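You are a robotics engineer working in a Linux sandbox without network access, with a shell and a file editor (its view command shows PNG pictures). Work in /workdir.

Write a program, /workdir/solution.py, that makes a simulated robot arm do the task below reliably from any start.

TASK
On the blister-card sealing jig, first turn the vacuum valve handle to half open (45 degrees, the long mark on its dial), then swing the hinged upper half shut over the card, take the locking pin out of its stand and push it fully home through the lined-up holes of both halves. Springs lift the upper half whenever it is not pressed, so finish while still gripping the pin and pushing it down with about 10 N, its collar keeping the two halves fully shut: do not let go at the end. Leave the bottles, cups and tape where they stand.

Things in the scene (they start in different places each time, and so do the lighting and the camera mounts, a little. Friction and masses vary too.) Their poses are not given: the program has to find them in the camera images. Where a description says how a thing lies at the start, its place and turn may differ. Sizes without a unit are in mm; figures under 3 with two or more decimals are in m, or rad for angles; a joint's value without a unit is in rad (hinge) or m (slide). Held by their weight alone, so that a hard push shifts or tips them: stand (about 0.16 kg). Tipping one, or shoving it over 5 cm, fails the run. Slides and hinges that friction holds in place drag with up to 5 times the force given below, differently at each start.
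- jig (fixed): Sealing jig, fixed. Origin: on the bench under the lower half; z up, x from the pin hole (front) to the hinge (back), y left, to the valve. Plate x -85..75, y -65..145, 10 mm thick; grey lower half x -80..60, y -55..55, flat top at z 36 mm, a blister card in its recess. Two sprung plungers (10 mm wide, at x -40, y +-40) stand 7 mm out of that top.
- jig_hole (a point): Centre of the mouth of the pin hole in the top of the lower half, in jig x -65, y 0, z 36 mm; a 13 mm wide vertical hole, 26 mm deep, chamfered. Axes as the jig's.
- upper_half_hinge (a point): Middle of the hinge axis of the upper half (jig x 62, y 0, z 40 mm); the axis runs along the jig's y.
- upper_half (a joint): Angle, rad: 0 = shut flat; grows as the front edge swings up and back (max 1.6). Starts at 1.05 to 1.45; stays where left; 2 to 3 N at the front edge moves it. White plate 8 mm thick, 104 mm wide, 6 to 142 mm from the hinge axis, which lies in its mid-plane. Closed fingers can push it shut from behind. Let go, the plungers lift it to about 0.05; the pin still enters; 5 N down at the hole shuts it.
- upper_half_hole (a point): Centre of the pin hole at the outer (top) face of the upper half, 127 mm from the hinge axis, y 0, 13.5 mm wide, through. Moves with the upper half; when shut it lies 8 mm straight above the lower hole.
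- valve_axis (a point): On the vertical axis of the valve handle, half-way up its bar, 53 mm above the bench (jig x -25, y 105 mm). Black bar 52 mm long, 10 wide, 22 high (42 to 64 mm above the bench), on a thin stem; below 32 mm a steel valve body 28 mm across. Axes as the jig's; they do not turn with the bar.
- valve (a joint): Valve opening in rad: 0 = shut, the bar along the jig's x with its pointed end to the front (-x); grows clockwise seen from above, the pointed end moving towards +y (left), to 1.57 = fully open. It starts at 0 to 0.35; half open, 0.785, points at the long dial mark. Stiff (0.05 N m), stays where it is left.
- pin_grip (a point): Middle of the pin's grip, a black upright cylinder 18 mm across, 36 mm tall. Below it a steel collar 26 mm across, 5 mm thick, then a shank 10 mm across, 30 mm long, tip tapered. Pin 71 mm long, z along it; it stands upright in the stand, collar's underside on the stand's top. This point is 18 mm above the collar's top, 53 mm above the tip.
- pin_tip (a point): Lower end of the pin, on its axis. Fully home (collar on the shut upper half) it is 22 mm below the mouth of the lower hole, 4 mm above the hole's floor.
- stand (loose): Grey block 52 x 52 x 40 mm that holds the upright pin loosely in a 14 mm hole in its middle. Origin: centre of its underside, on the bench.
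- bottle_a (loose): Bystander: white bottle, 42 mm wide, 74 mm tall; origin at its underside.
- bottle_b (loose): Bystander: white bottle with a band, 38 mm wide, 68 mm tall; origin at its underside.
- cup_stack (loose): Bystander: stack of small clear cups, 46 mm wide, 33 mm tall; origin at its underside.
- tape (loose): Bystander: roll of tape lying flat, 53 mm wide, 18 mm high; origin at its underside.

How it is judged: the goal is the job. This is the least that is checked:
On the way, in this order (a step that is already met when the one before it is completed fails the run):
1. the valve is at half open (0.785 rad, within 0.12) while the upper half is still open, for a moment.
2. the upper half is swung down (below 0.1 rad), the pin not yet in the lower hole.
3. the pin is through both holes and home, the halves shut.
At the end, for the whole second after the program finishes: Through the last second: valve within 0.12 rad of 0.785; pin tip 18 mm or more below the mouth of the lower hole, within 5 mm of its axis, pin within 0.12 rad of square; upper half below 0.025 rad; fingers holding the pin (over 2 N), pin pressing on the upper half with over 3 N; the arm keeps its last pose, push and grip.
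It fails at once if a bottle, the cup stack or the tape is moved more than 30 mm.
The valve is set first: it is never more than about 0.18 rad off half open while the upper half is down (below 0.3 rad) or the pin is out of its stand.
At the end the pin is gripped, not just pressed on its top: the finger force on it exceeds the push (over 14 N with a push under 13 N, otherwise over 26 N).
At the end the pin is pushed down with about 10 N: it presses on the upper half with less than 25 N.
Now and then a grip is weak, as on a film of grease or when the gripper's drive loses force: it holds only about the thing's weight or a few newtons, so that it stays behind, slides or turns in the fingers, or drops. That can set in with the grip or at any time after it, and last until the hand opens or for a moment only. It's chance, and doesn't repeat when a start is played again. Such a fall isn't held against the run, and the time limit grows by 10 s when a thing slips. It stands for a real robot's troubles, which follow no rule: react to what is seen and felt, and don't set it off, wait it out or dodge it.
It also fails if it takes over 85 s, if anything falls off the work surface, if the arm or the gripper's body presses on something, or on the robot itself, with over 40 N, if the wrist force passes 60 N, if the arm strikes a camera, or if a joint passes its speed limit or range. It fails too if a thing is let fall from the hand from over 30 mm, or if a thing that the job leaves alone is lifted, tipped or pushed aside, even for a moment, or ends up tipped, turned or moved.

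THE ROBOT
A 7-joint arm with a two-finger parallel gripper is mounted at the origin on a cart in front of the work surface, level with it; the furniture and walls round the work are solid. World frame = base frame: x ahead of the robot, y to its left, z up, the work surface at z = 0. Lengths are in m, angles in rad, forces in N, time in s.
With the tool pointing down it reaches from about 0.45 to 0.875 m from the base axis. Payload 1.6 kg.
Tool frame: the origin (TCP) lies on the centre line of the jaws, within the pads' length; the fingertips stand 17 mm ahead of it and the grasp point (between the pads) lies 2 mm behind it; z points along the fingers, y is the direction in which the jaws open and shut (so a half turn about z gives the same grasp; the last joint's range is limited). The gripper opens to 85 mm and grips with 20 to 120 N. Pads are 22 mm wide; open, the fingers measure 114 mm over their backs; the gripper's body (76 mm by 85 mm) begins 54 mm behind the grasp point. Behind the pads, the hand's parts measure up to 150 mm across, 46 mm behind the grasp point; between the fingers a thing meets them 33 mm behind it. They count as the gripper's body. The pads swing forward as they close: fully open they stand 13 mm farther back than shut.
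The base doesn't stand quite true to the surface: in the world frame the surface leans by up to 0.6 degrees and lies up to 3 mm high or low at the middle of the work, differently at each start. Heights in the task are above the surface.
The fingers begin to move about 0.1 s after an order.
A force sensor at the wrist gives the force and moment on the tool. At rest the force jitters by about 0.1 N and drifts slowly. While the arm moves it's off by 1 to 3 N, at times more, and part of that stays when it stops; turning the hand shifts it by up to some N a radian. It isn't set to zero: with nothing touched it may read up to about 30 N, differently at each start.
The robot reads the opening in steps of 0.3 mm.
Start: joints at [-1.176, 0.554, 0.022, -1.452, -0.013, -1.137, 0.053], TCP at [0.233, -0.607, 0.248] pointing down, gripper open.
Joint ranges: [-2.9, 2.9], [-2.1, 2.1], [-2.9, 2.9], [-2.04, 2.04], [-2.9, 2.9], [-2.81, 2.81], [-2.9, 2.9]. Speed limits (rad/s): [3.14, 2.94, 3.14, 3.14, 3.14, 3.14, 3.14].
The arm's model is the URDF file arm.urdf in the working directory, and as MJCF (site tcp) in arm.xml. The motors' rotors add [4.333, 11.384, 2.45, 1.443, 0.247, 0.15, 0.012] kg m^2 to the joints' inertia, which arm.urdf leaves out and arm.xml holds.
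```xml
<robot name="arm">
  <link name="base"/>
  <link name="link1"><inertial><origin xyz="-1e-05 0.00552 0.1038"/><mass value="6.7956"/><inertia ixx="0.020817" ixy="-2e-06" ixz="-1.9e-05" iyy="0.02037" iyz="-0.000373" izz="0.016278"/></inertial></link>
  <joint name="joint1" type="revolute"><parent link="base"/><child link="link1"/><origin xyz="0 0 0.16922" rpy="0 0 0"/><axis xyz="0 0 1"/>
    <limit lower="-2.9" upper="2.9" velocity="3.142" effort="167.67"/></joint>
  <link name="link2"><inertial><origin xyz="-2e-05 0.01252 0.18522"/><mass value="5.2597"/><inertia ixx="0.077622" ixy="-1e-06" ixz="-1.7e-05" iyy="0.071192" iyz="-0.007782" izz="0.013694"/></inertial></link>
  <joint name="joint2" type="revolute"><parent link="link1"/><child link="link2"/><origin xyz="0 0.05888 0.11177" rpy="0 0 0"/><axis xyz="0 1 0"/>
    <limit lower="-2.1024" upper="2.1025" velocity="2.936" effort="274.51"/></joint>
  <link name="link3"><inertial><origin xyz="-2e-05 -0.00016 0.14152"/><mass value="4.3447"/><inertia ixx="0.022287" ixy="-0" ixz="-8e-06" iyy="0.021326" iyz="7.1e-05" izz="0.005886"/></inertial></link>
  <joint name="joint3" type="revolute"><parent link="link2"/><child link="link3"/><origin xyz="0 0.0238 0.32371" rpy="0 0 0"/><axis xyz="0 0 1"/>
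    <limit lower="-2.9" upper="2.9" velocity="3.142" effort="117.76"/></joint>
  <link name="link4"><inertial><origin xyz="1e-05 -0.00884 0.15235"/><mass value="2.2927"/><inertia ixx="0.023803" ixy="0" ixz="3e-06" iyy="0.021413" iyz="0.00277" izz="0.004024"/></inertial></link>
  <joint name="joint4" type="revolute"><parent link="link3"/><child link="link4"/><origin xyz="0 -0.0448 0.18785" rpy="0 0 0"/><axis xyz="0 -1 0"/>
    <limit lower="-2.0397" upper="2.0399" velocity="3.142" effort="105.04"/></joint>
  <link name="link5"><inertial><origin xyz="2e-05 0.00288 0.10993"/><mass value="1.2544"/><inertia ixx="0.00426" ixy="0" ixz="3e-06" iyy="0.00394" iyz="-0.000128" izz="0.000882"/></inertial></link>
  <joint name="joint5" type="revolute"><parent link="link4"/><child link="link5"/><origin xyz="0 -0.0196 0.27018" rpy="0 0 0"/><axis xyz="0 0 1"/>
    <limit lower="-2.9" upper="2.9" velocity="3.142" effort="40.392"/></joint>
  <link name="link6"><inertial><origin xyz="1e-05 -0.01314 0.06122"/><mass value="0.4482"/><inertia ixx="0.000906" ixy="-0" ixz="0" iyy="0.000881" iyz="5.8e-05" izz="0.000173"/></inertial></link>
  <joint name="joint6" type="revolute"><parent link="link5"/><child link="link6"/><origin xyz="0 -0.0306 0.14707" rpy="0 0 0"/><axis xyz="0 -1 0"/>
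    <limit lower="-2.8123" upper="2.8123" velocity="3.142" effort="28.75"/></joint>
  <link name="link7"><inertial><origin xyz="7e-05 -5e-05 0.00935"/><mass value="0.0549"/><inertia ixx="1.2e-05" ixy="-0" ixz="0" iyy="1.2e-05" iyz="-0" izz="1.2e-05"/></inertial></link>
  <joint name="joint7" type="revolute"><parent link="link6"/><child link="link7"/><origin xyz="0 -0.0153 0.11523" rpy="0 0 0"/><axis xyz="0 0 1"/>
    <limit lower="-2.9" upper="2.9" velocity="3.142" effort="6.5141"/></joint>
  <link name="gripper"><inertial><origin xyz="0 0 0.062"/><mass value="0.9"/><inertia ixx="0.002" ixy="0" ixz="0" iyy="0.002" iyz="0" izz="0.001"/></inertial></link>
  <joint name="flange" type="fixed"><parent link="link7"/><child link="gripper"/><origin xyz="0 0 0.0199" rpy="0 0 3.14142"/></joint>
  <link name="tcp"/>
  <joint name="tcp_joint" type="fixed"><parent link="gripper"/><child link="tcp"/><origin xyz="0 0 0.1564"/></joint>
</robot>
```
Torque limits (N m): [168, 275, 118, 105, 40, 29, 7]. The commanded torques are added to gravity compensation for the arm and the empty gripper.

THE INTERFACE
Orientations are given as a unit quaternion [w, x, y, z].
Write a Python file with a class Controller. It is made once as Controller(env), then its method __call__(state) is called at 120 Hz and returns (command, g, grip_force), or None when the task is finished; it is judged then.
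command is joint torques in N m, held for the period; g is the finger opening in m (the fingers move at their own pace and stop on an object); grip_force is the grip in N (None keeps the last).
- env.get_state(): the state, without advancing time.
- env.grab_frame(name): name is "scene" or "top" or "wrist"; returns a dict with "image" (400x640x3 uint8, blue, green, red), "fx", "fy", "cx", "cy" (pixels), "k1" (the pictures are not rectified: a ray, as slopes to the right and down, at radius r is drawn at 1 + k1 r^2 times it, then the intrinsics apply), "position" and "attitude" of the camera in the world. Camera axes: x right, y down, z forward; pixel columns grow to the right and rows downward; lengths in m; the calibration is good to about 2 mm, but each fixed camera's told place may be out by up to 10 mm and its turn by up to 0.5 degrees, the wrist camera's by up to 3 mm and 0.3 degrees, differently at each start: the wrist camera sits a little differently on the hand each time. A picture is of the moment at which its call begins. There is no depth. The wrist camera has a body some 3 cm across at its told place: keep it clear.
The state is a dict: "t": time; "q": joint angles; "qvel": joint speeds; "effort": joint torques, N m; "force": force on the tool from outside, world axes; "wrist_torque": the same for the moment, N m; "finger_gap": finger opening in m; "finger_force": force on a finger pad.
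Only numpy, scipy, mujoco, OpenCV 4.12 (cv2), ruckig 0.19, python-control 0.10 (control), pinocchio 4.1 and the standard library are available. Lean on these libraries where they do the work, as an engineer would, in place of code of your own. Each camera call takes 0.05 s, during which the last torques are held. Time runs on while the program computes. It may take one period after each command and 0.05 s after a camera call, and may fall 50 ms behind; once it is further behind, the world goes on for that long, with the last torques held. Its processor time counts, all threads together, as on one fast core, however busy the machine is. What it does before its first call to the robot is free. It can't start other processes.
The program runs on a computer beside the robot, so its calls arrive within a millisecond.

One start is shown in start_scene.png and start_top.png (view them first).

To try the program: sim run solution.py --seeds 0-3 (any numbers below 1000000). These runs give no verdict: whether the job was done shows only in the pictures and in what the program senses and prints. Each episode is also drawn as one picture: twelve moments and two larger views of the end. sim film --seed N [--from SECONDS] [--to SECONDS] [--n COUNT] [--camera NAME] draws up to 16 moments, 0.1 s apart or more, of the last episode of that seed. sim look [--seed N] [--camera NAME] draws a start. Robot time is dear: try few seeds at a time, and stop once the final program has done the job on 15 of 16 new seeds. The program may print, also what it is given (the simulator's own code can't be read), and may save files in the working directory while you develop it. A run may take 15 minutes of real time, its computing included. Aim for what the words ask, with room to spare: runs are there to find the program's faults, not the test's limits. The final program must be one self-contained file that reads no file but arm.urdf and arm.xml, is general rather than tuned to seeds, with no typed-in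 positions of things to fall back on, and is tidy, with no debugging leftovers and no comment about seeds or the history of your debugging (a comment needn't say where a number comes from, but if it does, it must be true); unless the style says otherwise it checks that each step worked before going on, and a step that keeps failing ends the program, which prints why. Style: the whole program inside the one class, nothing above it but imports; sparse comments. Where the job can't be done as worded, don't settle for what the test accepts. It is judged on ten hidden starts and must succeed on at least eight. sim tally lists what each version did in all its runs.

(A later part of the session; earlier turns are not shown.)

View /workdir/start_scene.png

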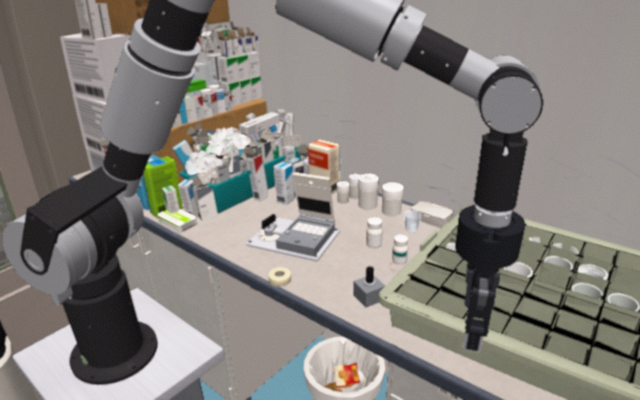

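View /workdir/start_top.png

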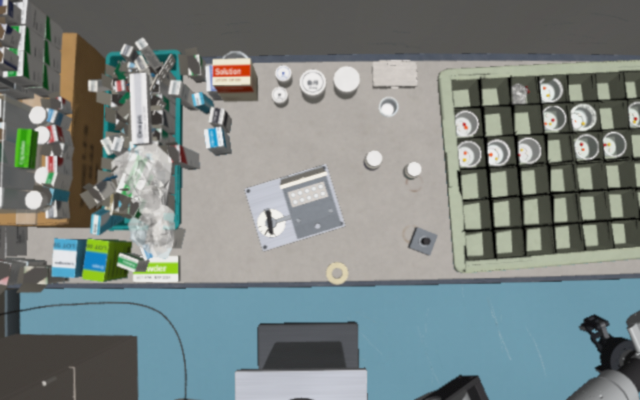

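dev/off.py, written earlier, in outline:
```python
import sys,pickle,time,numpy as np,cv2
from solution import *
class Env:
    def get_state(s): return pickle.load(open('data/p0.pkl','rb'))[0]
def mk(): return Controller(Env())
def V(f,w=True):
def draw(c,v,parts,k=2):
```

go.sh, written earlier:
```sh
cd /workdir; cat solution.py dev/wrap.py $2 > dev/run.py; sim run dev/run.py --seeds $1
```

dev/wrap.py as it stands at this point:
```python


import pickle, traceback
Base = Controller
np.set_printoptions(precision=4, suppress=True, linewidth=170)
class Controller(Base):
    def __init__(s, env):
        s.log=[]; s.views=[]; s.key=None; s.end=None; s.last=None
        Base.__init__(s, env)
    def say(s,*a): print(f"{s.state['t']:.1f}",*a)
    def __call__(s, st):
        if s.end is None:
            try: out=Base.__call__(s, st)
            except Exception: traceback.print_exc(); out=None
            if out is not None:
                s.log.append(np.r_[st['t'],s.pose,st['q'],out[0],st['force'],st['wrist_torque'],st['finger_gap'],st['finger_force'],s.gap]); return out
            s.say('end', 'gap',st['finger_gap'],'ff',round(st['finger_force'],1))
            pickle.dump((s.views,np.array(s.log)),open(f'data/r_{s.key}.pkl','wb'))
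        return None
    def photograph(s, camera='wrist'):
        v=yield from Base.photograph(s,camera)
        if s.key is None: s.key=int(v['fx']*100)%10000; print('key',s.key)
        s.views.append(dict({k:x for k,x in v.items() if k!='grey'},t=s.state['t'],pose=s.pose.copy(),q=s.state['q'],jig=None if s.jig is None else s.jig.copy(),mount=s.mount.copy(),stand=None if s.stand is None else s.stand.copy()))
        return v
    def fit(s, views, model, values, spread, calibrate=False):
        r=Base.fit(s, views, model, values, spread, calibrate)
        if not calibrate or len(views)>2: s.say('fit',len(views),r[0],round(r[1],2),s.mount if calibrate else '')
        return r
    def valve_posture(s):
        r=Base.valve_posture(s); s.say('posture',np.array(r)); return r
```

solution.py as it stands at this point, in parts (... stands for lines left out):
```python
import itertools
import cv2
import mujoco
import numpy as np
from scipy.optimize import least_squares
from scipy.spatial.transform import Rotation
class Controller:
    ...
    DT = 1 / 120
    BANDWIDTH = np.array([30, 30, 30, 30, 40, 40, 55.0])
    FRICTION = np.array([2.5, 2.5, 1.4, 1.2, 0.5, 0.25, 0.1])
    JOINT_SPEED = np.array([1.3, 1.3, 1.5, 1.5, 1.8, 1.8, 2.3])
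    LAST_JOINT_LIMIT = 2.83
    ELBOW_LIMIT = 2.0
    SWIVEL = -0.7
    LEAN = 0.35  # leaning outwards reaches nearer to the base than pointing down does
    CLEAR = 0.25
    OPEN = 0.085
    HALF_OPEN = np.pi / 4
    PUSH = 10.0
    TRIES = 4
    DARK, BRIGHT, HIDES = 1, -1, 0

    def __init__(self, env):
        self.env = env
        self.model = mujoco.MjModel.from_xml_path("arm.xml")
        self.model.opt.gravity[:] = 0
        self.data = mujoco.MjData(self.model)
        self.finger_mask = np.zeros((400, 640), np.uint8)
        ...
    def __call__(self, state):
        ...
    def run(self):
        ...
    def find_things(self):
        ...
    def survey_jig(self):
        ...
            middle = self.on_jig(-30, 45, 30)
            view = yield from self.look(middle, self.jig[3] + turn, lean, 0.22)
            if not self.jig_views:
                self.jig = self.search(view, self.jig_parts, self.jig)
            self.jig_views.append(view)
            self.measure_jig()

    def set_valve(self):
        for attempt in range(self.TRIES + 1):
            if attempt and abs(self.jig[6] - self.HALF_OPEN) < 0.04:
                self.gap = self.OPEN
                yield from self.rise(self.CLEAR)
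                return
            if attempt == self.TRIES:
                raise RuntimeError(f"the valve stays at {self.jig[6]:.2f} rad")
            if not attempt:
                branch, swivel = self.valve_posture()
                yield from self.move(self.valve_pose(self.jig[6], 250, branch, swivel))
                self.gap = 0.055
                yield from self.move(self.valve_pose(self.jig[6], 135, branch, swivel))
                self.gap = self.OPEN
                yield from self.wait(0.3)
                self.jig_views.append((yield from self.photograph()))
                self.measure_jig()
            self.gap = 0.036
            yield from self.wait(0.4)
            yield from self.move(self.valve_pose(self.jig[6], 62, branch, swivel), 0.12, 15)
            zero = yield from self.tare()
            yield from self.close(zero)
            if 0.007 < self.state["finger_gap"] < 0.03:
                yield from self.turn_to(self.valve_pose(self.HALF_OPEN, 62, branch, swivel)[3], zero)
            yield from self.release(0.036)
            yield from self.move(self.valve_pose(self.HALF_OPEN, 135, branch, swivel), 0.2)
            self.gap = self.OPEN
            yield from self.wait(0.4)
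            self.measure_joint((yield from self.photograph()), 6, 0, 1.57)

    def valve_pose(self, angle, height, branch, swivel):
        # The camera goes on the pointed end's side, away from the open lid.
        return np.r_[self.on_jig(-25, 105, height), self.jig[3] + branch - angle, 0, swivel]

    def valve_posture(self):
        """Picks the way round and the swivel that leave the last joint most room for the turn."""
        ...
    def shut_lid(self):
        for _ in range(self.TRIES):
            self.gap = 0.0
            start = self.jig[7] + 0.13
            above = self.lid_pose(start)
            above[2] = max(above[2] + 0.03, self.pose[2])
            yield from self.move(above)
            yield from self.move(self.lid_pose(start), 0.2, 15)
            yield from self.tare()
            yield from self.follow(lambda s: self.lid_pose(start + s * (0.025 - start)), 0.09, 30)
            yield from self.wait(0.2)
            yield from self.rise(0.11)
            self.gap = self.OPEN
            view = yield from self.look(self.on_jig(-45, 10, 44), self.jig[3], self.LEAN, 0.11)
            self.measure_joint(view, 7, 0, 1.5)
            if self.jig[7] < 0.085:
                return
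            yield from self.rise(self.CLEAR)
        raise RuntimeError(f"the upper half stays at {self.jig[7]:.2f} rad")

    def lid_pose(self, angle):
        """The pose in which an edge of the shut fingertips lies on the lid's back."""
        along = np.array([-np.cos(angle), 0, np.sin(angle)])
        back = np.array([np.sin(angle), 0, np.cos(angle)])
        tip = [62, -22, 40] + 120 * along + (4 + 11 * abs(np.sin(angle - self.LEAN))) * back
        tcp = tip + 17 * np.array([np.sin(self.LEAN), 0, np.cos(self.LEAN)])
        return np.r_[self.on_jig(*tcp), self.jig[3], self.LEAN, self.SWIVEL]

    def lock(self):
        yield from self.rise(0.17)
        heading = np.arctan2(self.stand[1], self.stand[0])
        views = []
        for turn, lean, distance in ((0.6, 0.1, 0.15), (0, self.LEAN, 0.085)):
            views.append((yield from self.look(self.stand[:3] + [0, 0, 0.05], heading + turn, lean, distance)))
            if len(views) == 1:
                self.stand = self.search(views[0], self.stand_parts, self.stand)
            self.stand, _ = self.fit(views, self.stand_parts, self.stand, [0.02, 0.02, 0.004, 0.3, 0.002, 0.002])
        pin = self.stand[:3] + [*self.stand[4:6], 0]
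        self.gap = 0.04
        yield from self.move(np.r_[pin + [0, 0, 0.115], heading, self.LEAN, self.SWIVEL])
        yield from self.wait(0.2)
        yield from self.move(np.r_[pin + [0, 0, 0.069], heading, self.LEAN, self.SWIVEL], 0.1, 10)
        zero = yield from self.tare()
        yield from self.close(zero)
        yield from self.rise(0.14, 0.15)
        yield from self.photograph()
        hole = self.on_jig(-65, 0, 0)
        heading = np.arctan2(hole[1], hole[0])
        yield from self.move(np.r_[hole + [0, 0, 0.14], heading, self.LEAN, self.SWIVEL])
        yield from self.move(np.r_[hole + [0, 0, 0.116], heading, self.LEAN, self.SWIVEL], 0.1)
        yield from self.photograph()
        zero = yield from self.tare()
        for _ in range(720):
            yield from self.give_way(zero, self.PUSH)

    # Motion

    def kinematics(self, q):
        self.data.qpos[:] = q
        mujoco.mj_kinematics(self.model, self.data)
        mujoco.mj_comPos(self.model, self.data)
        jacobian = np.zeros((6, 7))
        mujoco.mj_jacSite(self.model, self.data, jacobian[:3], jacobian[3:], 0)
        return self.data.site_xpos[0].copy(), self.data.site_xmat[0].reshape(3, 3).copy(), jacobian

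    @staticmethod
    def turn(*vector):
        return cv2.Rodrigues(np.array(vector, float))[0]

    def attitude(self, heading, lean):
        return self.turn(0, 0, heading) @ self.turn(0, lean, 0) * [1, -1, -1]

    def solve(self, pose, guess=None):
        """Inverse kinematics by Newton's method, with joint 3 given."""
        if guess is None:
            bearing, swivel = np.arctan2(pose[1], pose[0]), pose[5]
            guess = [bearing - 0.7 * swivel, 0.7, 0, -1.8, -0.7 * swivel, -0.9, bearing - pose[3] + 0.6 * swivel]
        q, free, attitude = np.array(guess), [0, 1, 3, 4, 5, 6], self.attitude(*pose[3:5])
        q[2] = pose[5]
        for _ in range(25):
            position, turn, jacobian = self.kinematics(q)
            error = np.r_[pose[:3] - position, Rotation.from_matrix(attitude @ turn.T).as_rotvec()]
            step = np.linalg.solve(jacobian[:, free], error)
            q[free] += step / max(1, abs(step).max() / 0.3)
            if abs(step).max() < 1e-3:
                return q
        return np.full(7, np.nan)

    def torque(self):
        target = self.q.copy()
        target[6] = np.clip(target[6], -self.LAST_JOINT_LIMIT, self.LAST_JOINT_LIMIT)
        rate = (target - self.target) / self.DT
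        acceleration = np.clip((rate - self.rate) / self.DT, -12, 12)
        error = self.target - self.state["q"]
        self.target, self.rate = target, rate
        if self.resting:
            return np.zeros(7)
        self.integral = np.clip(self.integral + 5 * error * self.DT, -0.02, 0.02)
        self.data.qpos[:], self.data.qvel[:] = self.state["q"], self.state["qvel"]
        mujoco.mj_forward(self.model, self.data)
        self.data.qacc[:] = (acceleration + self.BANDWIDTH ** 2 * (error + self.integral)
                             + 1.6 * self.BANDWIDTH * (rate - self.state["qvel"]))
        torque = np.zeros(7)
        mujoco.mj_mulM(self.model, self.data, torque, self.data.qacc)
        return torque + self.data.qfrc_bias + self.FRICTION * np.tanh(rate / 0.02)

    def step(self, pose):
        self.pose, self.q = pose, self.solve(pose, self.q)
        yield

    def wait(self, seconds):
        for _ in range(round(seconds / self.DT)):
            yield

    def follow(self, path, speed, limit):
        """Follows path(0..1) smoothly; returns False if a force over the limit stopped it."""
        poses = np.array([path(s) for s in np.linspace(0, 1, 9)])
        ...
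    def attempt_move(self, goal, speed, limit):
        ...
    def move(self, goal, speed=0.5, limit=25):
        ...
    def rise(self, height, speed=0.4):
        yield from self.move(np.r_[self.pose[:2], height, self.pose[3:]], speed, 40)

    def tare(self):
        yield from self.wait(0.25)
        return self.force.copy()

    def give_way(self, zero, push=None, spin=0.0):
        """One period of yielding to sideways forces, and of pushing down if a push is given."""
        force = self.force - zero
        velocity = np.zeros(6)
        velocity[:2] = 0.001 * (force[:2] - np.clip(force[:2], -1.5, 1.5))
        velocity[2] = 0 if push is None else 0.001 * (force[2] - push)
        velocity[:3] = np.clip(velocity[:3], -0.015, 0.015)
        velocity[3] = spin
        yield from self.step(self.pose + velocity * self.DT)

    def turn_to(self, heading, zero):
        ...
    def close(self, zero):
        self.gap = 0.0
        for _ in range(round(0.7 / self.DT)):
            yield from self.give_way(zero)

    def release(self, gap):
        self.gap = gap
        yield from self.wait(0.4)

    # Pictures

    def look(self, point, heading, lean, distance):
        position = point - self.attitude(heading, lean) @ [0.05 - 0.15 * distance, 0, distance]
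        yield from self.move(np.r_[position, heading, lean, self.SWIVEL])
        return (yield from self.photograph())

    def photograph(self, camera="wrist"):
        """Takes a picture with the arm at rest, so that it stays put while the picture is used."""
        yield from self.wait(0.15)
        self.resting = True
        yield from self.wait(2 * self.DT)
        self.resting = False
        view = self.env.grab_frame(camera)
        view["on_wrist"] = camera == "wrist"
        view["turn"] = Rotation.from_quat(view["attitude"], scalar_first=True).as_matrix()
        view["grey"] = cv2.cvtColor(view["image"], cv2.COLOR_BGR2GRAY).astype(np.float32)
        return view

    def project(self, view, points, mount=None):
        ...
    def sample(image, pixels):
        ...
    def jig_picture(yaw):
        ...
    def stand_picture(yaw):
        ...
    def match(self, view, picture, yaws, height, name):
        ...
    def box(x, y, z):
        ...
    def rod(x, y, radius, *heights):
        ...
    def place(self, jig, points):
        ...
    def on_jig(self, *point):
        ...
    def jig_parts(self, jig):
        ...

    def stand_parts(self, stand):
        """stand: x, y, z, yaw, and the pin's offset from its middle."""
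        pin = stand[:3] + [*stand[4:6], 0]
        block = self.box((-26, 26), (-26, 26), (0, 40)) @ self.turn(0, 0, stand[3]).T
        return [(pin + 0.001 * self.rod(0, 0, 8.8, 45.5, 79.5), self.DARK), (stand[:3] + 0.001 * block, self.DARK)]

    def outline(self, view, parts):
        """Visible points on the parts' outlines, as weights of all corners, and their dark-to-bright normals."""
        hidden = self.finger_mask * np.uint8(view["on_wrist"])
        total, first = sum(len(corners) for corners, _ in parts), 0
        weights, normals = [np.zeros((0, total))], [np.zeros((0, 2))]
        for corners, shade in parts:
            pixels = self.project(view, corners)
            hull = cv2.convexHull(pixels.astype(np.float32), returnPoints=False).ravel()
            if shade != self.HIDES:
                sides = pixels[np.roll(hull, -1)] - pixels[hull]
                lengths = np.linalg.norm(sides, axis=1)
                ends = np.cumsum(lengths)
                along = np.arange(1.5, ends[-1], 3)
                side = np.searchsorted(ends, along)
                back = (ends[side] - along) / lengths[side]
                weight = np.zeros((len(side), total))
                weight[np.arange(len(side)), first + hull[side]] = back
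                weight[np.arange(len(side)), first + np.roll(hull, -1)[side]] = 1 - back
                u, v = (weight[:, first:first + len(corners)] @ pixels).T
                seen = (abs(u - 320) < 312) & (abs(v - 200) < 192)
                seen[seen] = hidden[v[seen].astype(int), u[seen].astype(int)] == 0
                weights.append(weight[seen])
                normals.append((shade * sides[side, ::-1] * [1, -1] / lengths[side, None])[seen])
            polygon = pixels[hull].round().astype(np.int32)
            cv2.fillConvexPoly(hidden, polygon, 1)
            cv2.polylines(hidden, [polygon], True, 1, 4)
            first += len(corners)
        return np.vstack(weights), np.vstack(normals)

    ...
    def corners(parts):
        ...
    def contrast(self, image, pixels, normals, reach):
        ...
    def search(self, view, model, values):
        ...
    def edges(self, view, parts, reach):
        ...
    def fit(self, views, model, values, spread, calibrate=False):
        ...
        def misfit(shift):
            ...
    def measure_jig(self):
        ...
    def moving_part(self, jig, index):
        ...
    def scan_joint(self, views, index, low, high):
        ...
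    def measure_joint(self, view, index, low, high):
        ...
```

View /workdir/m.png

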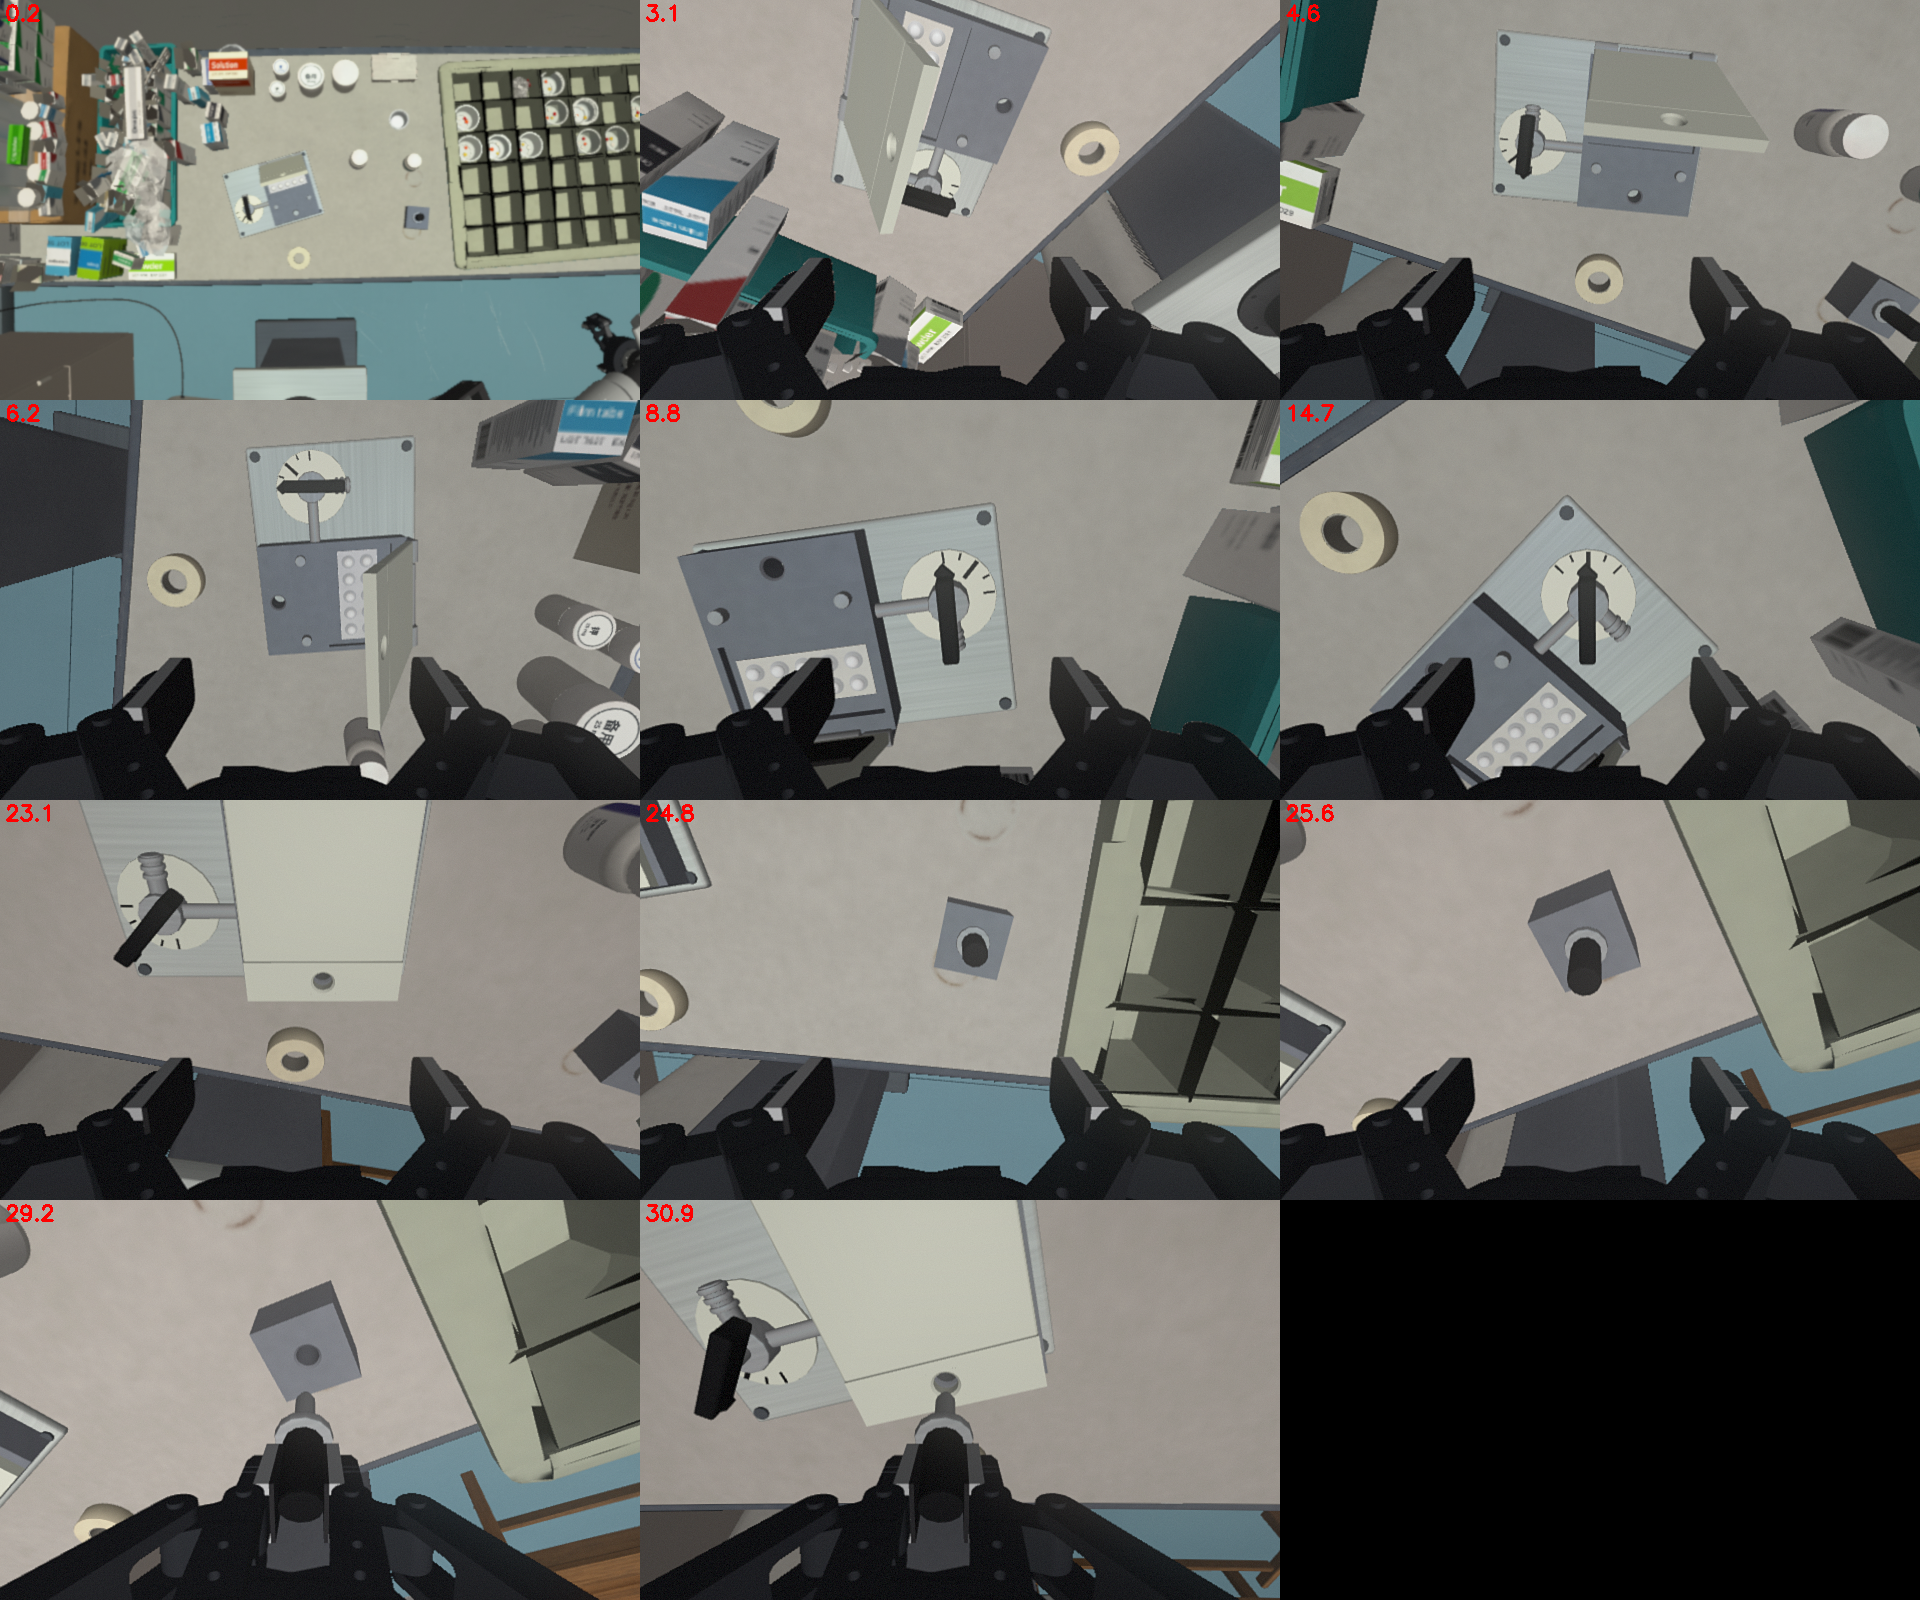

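```bash
cd /workdir; python - <<'E'
s=open('solution.py').read()
a=s.index("    def set_valve(self):");b=s.index("    def valve_pose(")
s=s[:a]+'''    def set_valve(self):
        posture = self.valve_posture()
        yield from self.move(self.valve_pose(self.jig[6], 250, *posture))
        yield from self.move(self.valve_pose(self.jig[6], 150, *posture))
        self.jig_views.append((yield from self.photograph()))
        self.measure_jig()
        for _ in range(self.TRIES):
            yield from self.open(0.034)
            yield from self.move(self.valve_pose(self.jig[6], 62, *posture), 0.15, 15)
            zero = yield from self.tare()
            yield from self.close(zero)
            if self.gripping(0.01):
                yield from self.turn_to(self.valve_pose(self.HALF_OPEN, 62, *posture)[3], zero)
            yield from self.open(0.034)
            yield from self.rise(self.jig[2] + 0.15, 0.25)
            yield from self.open(self.OPEN)
            self.measure_joint((yield from self.photograph()), self.VALVE, 0, 1.57)
            if abs(self.jig[6] - self.HALF_OPEN) < 0.04:
                return
        raise RuntimeError(f"the valve stays at {self.jig[6]:.2f} rad")

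'''+s[b:]
s=s.replace('''            self.gap = 0.0
            start = self.jig[7] + 0.13''','''            yield from self.rise(self.CLEAR)
            self.gap = 0.0
            start = self.jig[7] + 0.13''').replace('''                return
            yield from self.rise(self.CLEAR)
        raise RuntimeError(f"the upper''','''                return
        raise RuntimeError(f"the upper''').replace("self.measure_joint(view, 7, 0, 1.5)","self.measure_joint(view, self.LID, 0, 1.5)")
s=s.replace("    DARK, BRIGHT, HIDES = 1, -1, 0\n","    UPRIGHT_GRIP = (0.0, 0.029, LEAN)\n    DARK, BRIGHT, HIDES = 1, -1, 0\n    VALVE, LID = 6, 7\n")
a=s.index("    def lock(self):");b=s.index("    # Motion")
s=s[:a]+'''    def lock(self):
        yield from self.survey_stand()
        place = self.stand[:3] + [*self.stand[4:6], 0.04]
        hole = self.on_jig(-65, 0, 44)
        for _ in range(self.TRIES):
            if not (yield from self.grip_upright(place)):
                continue
            yield from self.rise(place[2] + 0.1, 0.2)
            if not (yield from self.inspect_grip()):
                raise RuntimeError("the pin is lost")
            yield from self.move(self.holding_pose(hole + [0, 0, 0.066]))
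            yield from self.move(self.holding_pose(hole + [0, 0, 0.045]), 0.15)
            if not (yield from self.inspect_grip()):
                raise RuntimeError("the pin is lost")
            yield from self.insert(hole)
            if (yield from self.press_home(hole)):
                return
            raise RuntimeError("not home")

    def survey_stand(self):
        yield from self.rise(0.17)
        views = []
        for turn, lean, distance in ((0.6, 0.1, 0.15), (0, self.LEAN, 0.095)):
            heading = self.bearing(self.stand) + turn
            views.append((yield from self.look(self.stand[:3] + [0, 0, 0.05], heading, lean, distance)))
            if len(views) == 1:
                self.stand = self.search(views[0], self.stand_parts, self.stand)
            self.stand, share = self.fit(views, self.stand_parts, self.stand, [0.02, 0.02, 0.004, 0.3, 0.002, 0.002])
        if share < 0.5:
            raise RuntimeError("the pin is not to be seen in its stand")

    @staticmethod
    def bearing(point):
        return np.arctan2(point[1], point[0])

    def holding_pose(self, point):
        """The pose that holds the pin upright with its collar's underside at the point."""
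        out, up, lean = self.held
        heading = self.bearing(point)
        return np.r_[point + self.turn(0, 0, heading) @ [out, 0, up], heading, lean, self.SWIVEL]

    def gripping(self, width):
        return abs(self.state["finger_gap"] - width) < 0.005 and self.state["finger_force"] > 0.6 * self.grip

    def grip_upright(self, point):
        self.held = np.array(self.UPRIGHT_GRIP)
        self.gap = 0.04
        yield from self.move(self.holding_pose(point + [0, 0, 0.045]))
        yield from self.open(0.04)
        yield from self.move(self.holding_pose(point), 0.12, 10)
        yield from self.close((yield from self.tare()))
        return self.gripping(0.018)

    def inspect_grip(self):
        """Measures how the pin sits in the fingers; returns whether it is still there."""
        view = yield from self.photograph()
        if self.state["finger_gap"] < 0.012:
            return False
        seen, share = self.fit([view], self.held_parts, self.held, [0.003, 0.005, 0.1])
        self.seen = seen, share
        return True

    def insert(self, hole):
        self.zero = yield from self.tare()
        yield from self.attempt_move(self.holding_pose(hole + [0, 0, 0.012]), 0.05, 4)
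        yield from self.push(self.PUSH)

    def push(self, force):
        """Pushes down, yielding sideways, until the hand has stopped sinking."""
        heights = []
        while len(heights) < 40 or abs(heights[-40] - heights[-1]) > 0.00025:
            yield from self.give_way(self.zero, force)
            heights.append(self.pose[2])
            if len(heights) * self.DT > 6:
                return

    def press_home(self, hole):
        yield from self.push(1.7 * self.PUSH)
        yield from self.push(self.PUSH)
        self.measure_joint((yield from self.photograph(rest=False)), self.LID, 0, 0.12)
        yield from self.push(self.PUSH)
        return self.gripping(0.018)

'''+s[b:]
s=s.replace('''        for _ in range(round(0.7 / self.DT)):
            yield from self.give_way(zero)

    def release(self, gap):
        self.gap = gap
        yield from self.wait(0.4)
''','''        for _ in range(round(0.65 / self.DT)):
            yield from self.give_way(zero, 0.0)

    def open(self, gap):
        self.gap = gap
        yield from self.wait(0.15 + abs(gap - self.state["finger_gap"]) / 0.13)
''')
s=s.replace('''        force = self.force - zero
        velocity = np.zeros(6)
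        velocity[:2] = 0.001 * (force[:2] - np.clip(force[:2], -1.5, 1.5))
        velocity[2] = 0 if push is None else 0.001 * (force[2] - push)
        velocity[:3] = np.clip(velocity[:3], -0.015, 0.015)
        velocity[3] = spin
        yield from self.step(self.pose + velocity * self.DT)
''','''        excess, slack = self.force - zero - [0, 0, push], np.array([1.5, 1.5, 0.3 if push else 2.5])
        velocity = np.clip(0.001 * (excess - np.clip(excess, -slack, slack)), -0.015, 0.015)
        yield from self.step(self.pose + np.r_[velocity, spin, 0, 0] * self.DT)
''').replace('push=None, spin=0.0):\n        """One period of yielding to sideways forces, and of pushing down if a push is given."""','push=0.0, spin=0.0):\n        """One period of yielding to all forces but the wanted push down."""').replace("self.give_way(zero, 0.0)","self.give_way(zero)")
s=s.replace('def photograph(self, camera="wrist"):','def photograph(self, camera="wrist", rest=True):').replace("self.resting = True","self.resting = rest")
s=s.replace('''    def outline(self, view, parts):''','''    def pin_parts(self, point, turn):
        """The pin with its collar's underside at the point."""
        shank = np.vstack([self.rod(0, 0, 5, 0, -24), self.rod(0, 0, 2.5, -30)])
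        parts = (self.rod(0, 0, 8.8, 5.5, 39.5), self.rod(0, 0, 12.8, 0, 5), shank)
        return [(point + 0.001 * corners @ turn.T, self.DARK) for corners in parts]

    def held_parts(self, held):
        """held: the TCP's place out from and above the collar, and the hand's lean, were the pin upright."""
        position, turn, _ = self.kinematics(self.state["q"])
        upright = turn @ self.attitude(0, held[2]).T
        fingers = [(position + 0.001 * self.box((-11, 11), y, (-25, 17)) @ turn.T, self.HIDES) for y in ((8, 25), (-25, -8))]
        return fingers + self.pin_parts(position - upright @ [held[0], 0, held[1]], upright)

    def outline(self, view, parts):''')
open('solution.py','w').write(s)
w=open('dev/wrap.py').read()
w=w.replace("def photograph(s, camera='wrist'):","def photograph(s, camera='wrist', rest=True):").replace("Base.photograph(s,camera)","Base.photograph(s,camera,rest)")
w=w.replace("if not calibrate or len(views)>2: s.say('fit',len(views),r[0],","if not calibrate or len(views)>3: s.say('fit',len(views),r[0][6:] if len(r[0])==8 and not calibrate else r[0],")
w=w.replace("            s.say('end',","""            L=np.array(s.log); weak=L[(L[:,29]==0)&(L[:,27]>.005)&(L[:,28]<40)&(abs(L[:,27]-np.roll(L[:,27],12))<.001)&(np.roll(L[:,29],30)==0)]
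            if len(weak): print('WEAK',weak[0,0],weak[-1,0],weak[:,28].min())
            s.say('end', 'z',round(1e3*(s.kinematics(st['q'])[0][2]-s.on_jig(-65,0,44)[2]),1),'dxy',1e3*(s.kinematics(st['q'])[0]-s.on_jig(-65,0,44))[:2],'F',s.force-getattr(s,'zero',0),""")
open('dev/wrap.py','w').write(w)
E
cat > dev/off3.py <<'E'
from off import *
views,L=pickle.load(open('data/r_9570.pkl','rb'));c=mk();ims=[]
for v in views[-2:]:
    v=V(v);c.mount=v['mount'];c.state['q']=v['q'];t=time.time()
    h,sh=c.fit([v],c.held_parts,np.array(c.UPRIGHT_GRIP),[.003,.005,.1]);print(h,sh,time.time()-t)
    ims+=[draw(c,v,c.held_parts(x),6)[1000:2000,1400:2250] for x in(np.array(c.UPRIGHT_GRIP),h)]
cv2.imwrite('m.png',grid(ims,4))
E
python dev/off3.py
```

View /workdir/m.png

```text
[0.0004 0.0288 0.356 ] 0.9078947368421053 0.04455399513244629
[0.0004 0.0289 0.3561] 0.9210526315789473 0.04163169860839844
```

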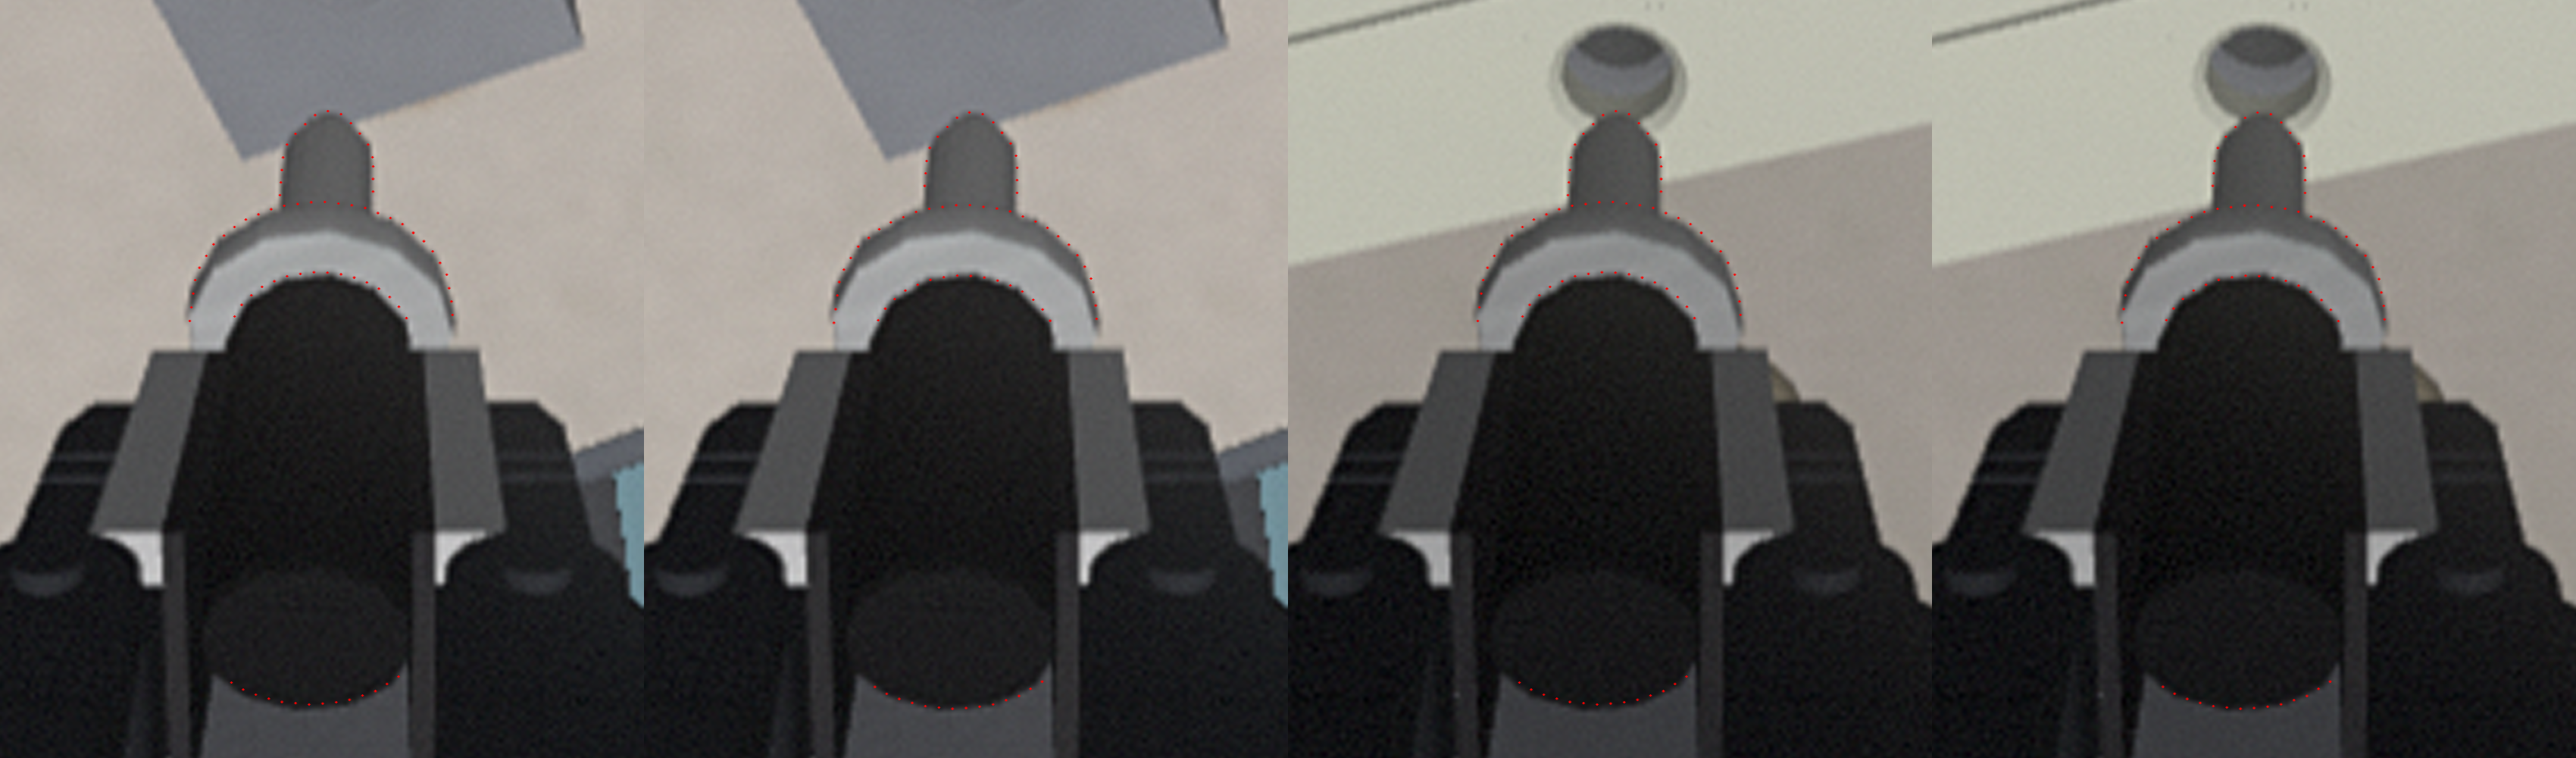

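```bash
cd /workdir; for s in 26 28 33 18; do bash dev/go.sh $s; done
```

```text
seed 26: ran (37.83 s, 0.56 s of it while the program computed)
  peaks (forces smoothed over 0.04 s; joint_speed as a share of its limit): {'wrist_N': 17.12, 'joint_speed': 0.7}
  printed:
    key 9570
    5.8 posture [ 3.1416 -0.4   ]
    7.8 fit 4 [ 0.4852  0.0476 -0.0018  0.126  -0.0009 -0.0011  0.2136  1.15  ] 0.97 [-0.0001 -0.0018 -0.0003  0.0047  0.0034 -0.0009]
    13.8 fit 1 [0.7726 1.15  ] 0.94 
    22.2 fit 1 [0.7726 0.0364] 0.99 
    23.7 fit 1 [ 0.4571 -0.1874 -0.0016  1.1725 -0.0002  0.0002] 1.0 
    24.4 fit 2 [ 0.4572 -0.1872 -0.001   1.1716 -0.0002  0.0003] 1.0 
    29.8 fit 1 [0.0003 0.0287 0.3616] 0.91 
    31.4 fit 1 [0.0003 0.0287 0.3608] 0.72 
    36.1 fit 1 [ 0.7726 -0.002 ] 0.87 
    WEAK 26.6333 26.7333 18.23385000228882
    36.5 end z 29.0 dxy [-0.016  -0.0929] F [-1.1701  1.2888 11.182 ] gap 0.016239999999999997 ff 59.5
seed 26 drawn, picture: /workdir/pics/film_5_26.png
1 run
seed 28: ran (35.99 s, 0.62 s of it while the program computed)
  peaks (forces smoothed over 0.04 s; joint_speed as a share of its limit): {'wrist_N': 16.84, 'joint_speed': 0.7}
  printed:
    key 9570
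    6.1 posture [ 3.1416 -0.    ]
    8.0 fit 4 [ 0.5848  0.0708  0.0029 -0.2796  0.0022 -0.0051  0.3405  1.165 ] 0.92 [ 0.0013  0.0009 -0.0006 -0.0019 -0.0006 -0.0025]
    14.0 fit 1 [0.777 1.165] 0.93 
    22.2 fit 1 [0.777  0.0354] 0.99 
    24.1 fit 1 [ 0.4547 -0.2337  0.0012  0.5411 -0.0004 -0.0001] 1.0 
    24.8 fit 2 [ 0.4549 -0.2336  0.0021  0.5432 -0.0004 -0.    ] 0.99 
    27.9 fit 1 [0.0007 0.0291 0.3752] 0.89 
    29.8 fit 1 [0.0006 0.029  0.3715] 0.92 
    34.3 fit 1 [ 0.777  -0.0169] 0.72 
    34.7 end z 29.1 dxy [-0.0609  0.0155] F [-1.023  -2.031  11.6566] gap 0.016239999999999997 ff 59.5
seed 28 drawn, picture: /workdir/pics/film_6_28.png
1 run
seed 33: ran (35.12 s, 0.42 s of it while the program computed)
  peaks (forces smoothed over 0.04 s; joint_speed as a share of its limit): {'wrist_N': 17.17, 'joint_speed': 0.7}
  printed:
    key 9570
    5.7 posture [ 3.1416 -0.    ]
    7.5 fit 4 [ 0.6026 -0.0361 -0.0008 -0.15   -0.0008  0.0046  0.0861  1.165 ] 0.96 [-0.0005  0.0025  0.0001  0.0005  0.0021 -0.0012]
    13.5 fit 1 [0.7823 1.165 ] 0.93 
    21.8 fit 1 [0.7823 0.0335] 1.0 
    23.5 fit 1 [ 0.5554 -0.3128 -0.0008  0.0509  0.0003  0.    ] 1.0 
    24.3 fit 2 [ 0.5554 -0.3127 -0.0002  0.0517  0.0002  0.0001] 0.98 
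    27.4 fit 1 [0.0006 0.0289 0.3596] 0.96 
    29.1 fit 1 [0.0005 0.0288 0.3582] 0.92 
    33.4 fit 1 [ 0.7823 -0.0023] 0.83 
    33.8 end z 28.6 dxy [ 0.0712 -0.2203] F [-0.8729  1.2812 11.1398] gap 0.016239999999999997 ff 59.5
seed 33 drawn, picture: /workdir/pics/film_7_33.png
1 run
seed 18: ran (35.78 s, 0.57 s of it while the program computed)
  peaks (forces smoothed over 0.04 s; joint_speed as a share of its limit): {'wrist_N': 16.92, 'joint_speed': 0.7}
  printed:
    key 9570
    5.8 posture [ 3.1416 -0.    ]
    7.7 fit 4 [ 0.6368 -0.0339  0.0027 -0.252   0.0031 -0.0086  0.211   1.255 ] 0.96 [-0.0006 -0.0018  0.0013  0.0033  0.0003 -0.001 ]
    13.7 fit 1 [0.7884 1.255 ] 0.94 
    22.2 fit 1 [0.7884 0.038 ] 0.99 
    23.8 fit 1 [ 0.6306 -0.3063  0.002   0.0896 -0.0005 -0.    ] 0.99 
    24.6 fit 2 [ 0.6307 -0.3062  0.0025  0.0912 -0.0006  0.    ] 0.97 
    27.7 fit 1 [0.0007 0.0292 0.3706] 0.92 
    29.4 fit 1 [0.0008 0.0292 0.372 ] 0.92 
    34.0 fit 1 [ 0.7884 -0.0005] 0.91 
    WEAK 30.0083 30.1333 4.324325993657112
    34.5 end z 34.2 dxy [-0.1844 -0.0117] F [-1.4528  0.6277 11.4992] gap 0.01596 ff 61.7
seed 18 drawn, picture: /workdir/pics/film_8_18.png
1 run
```

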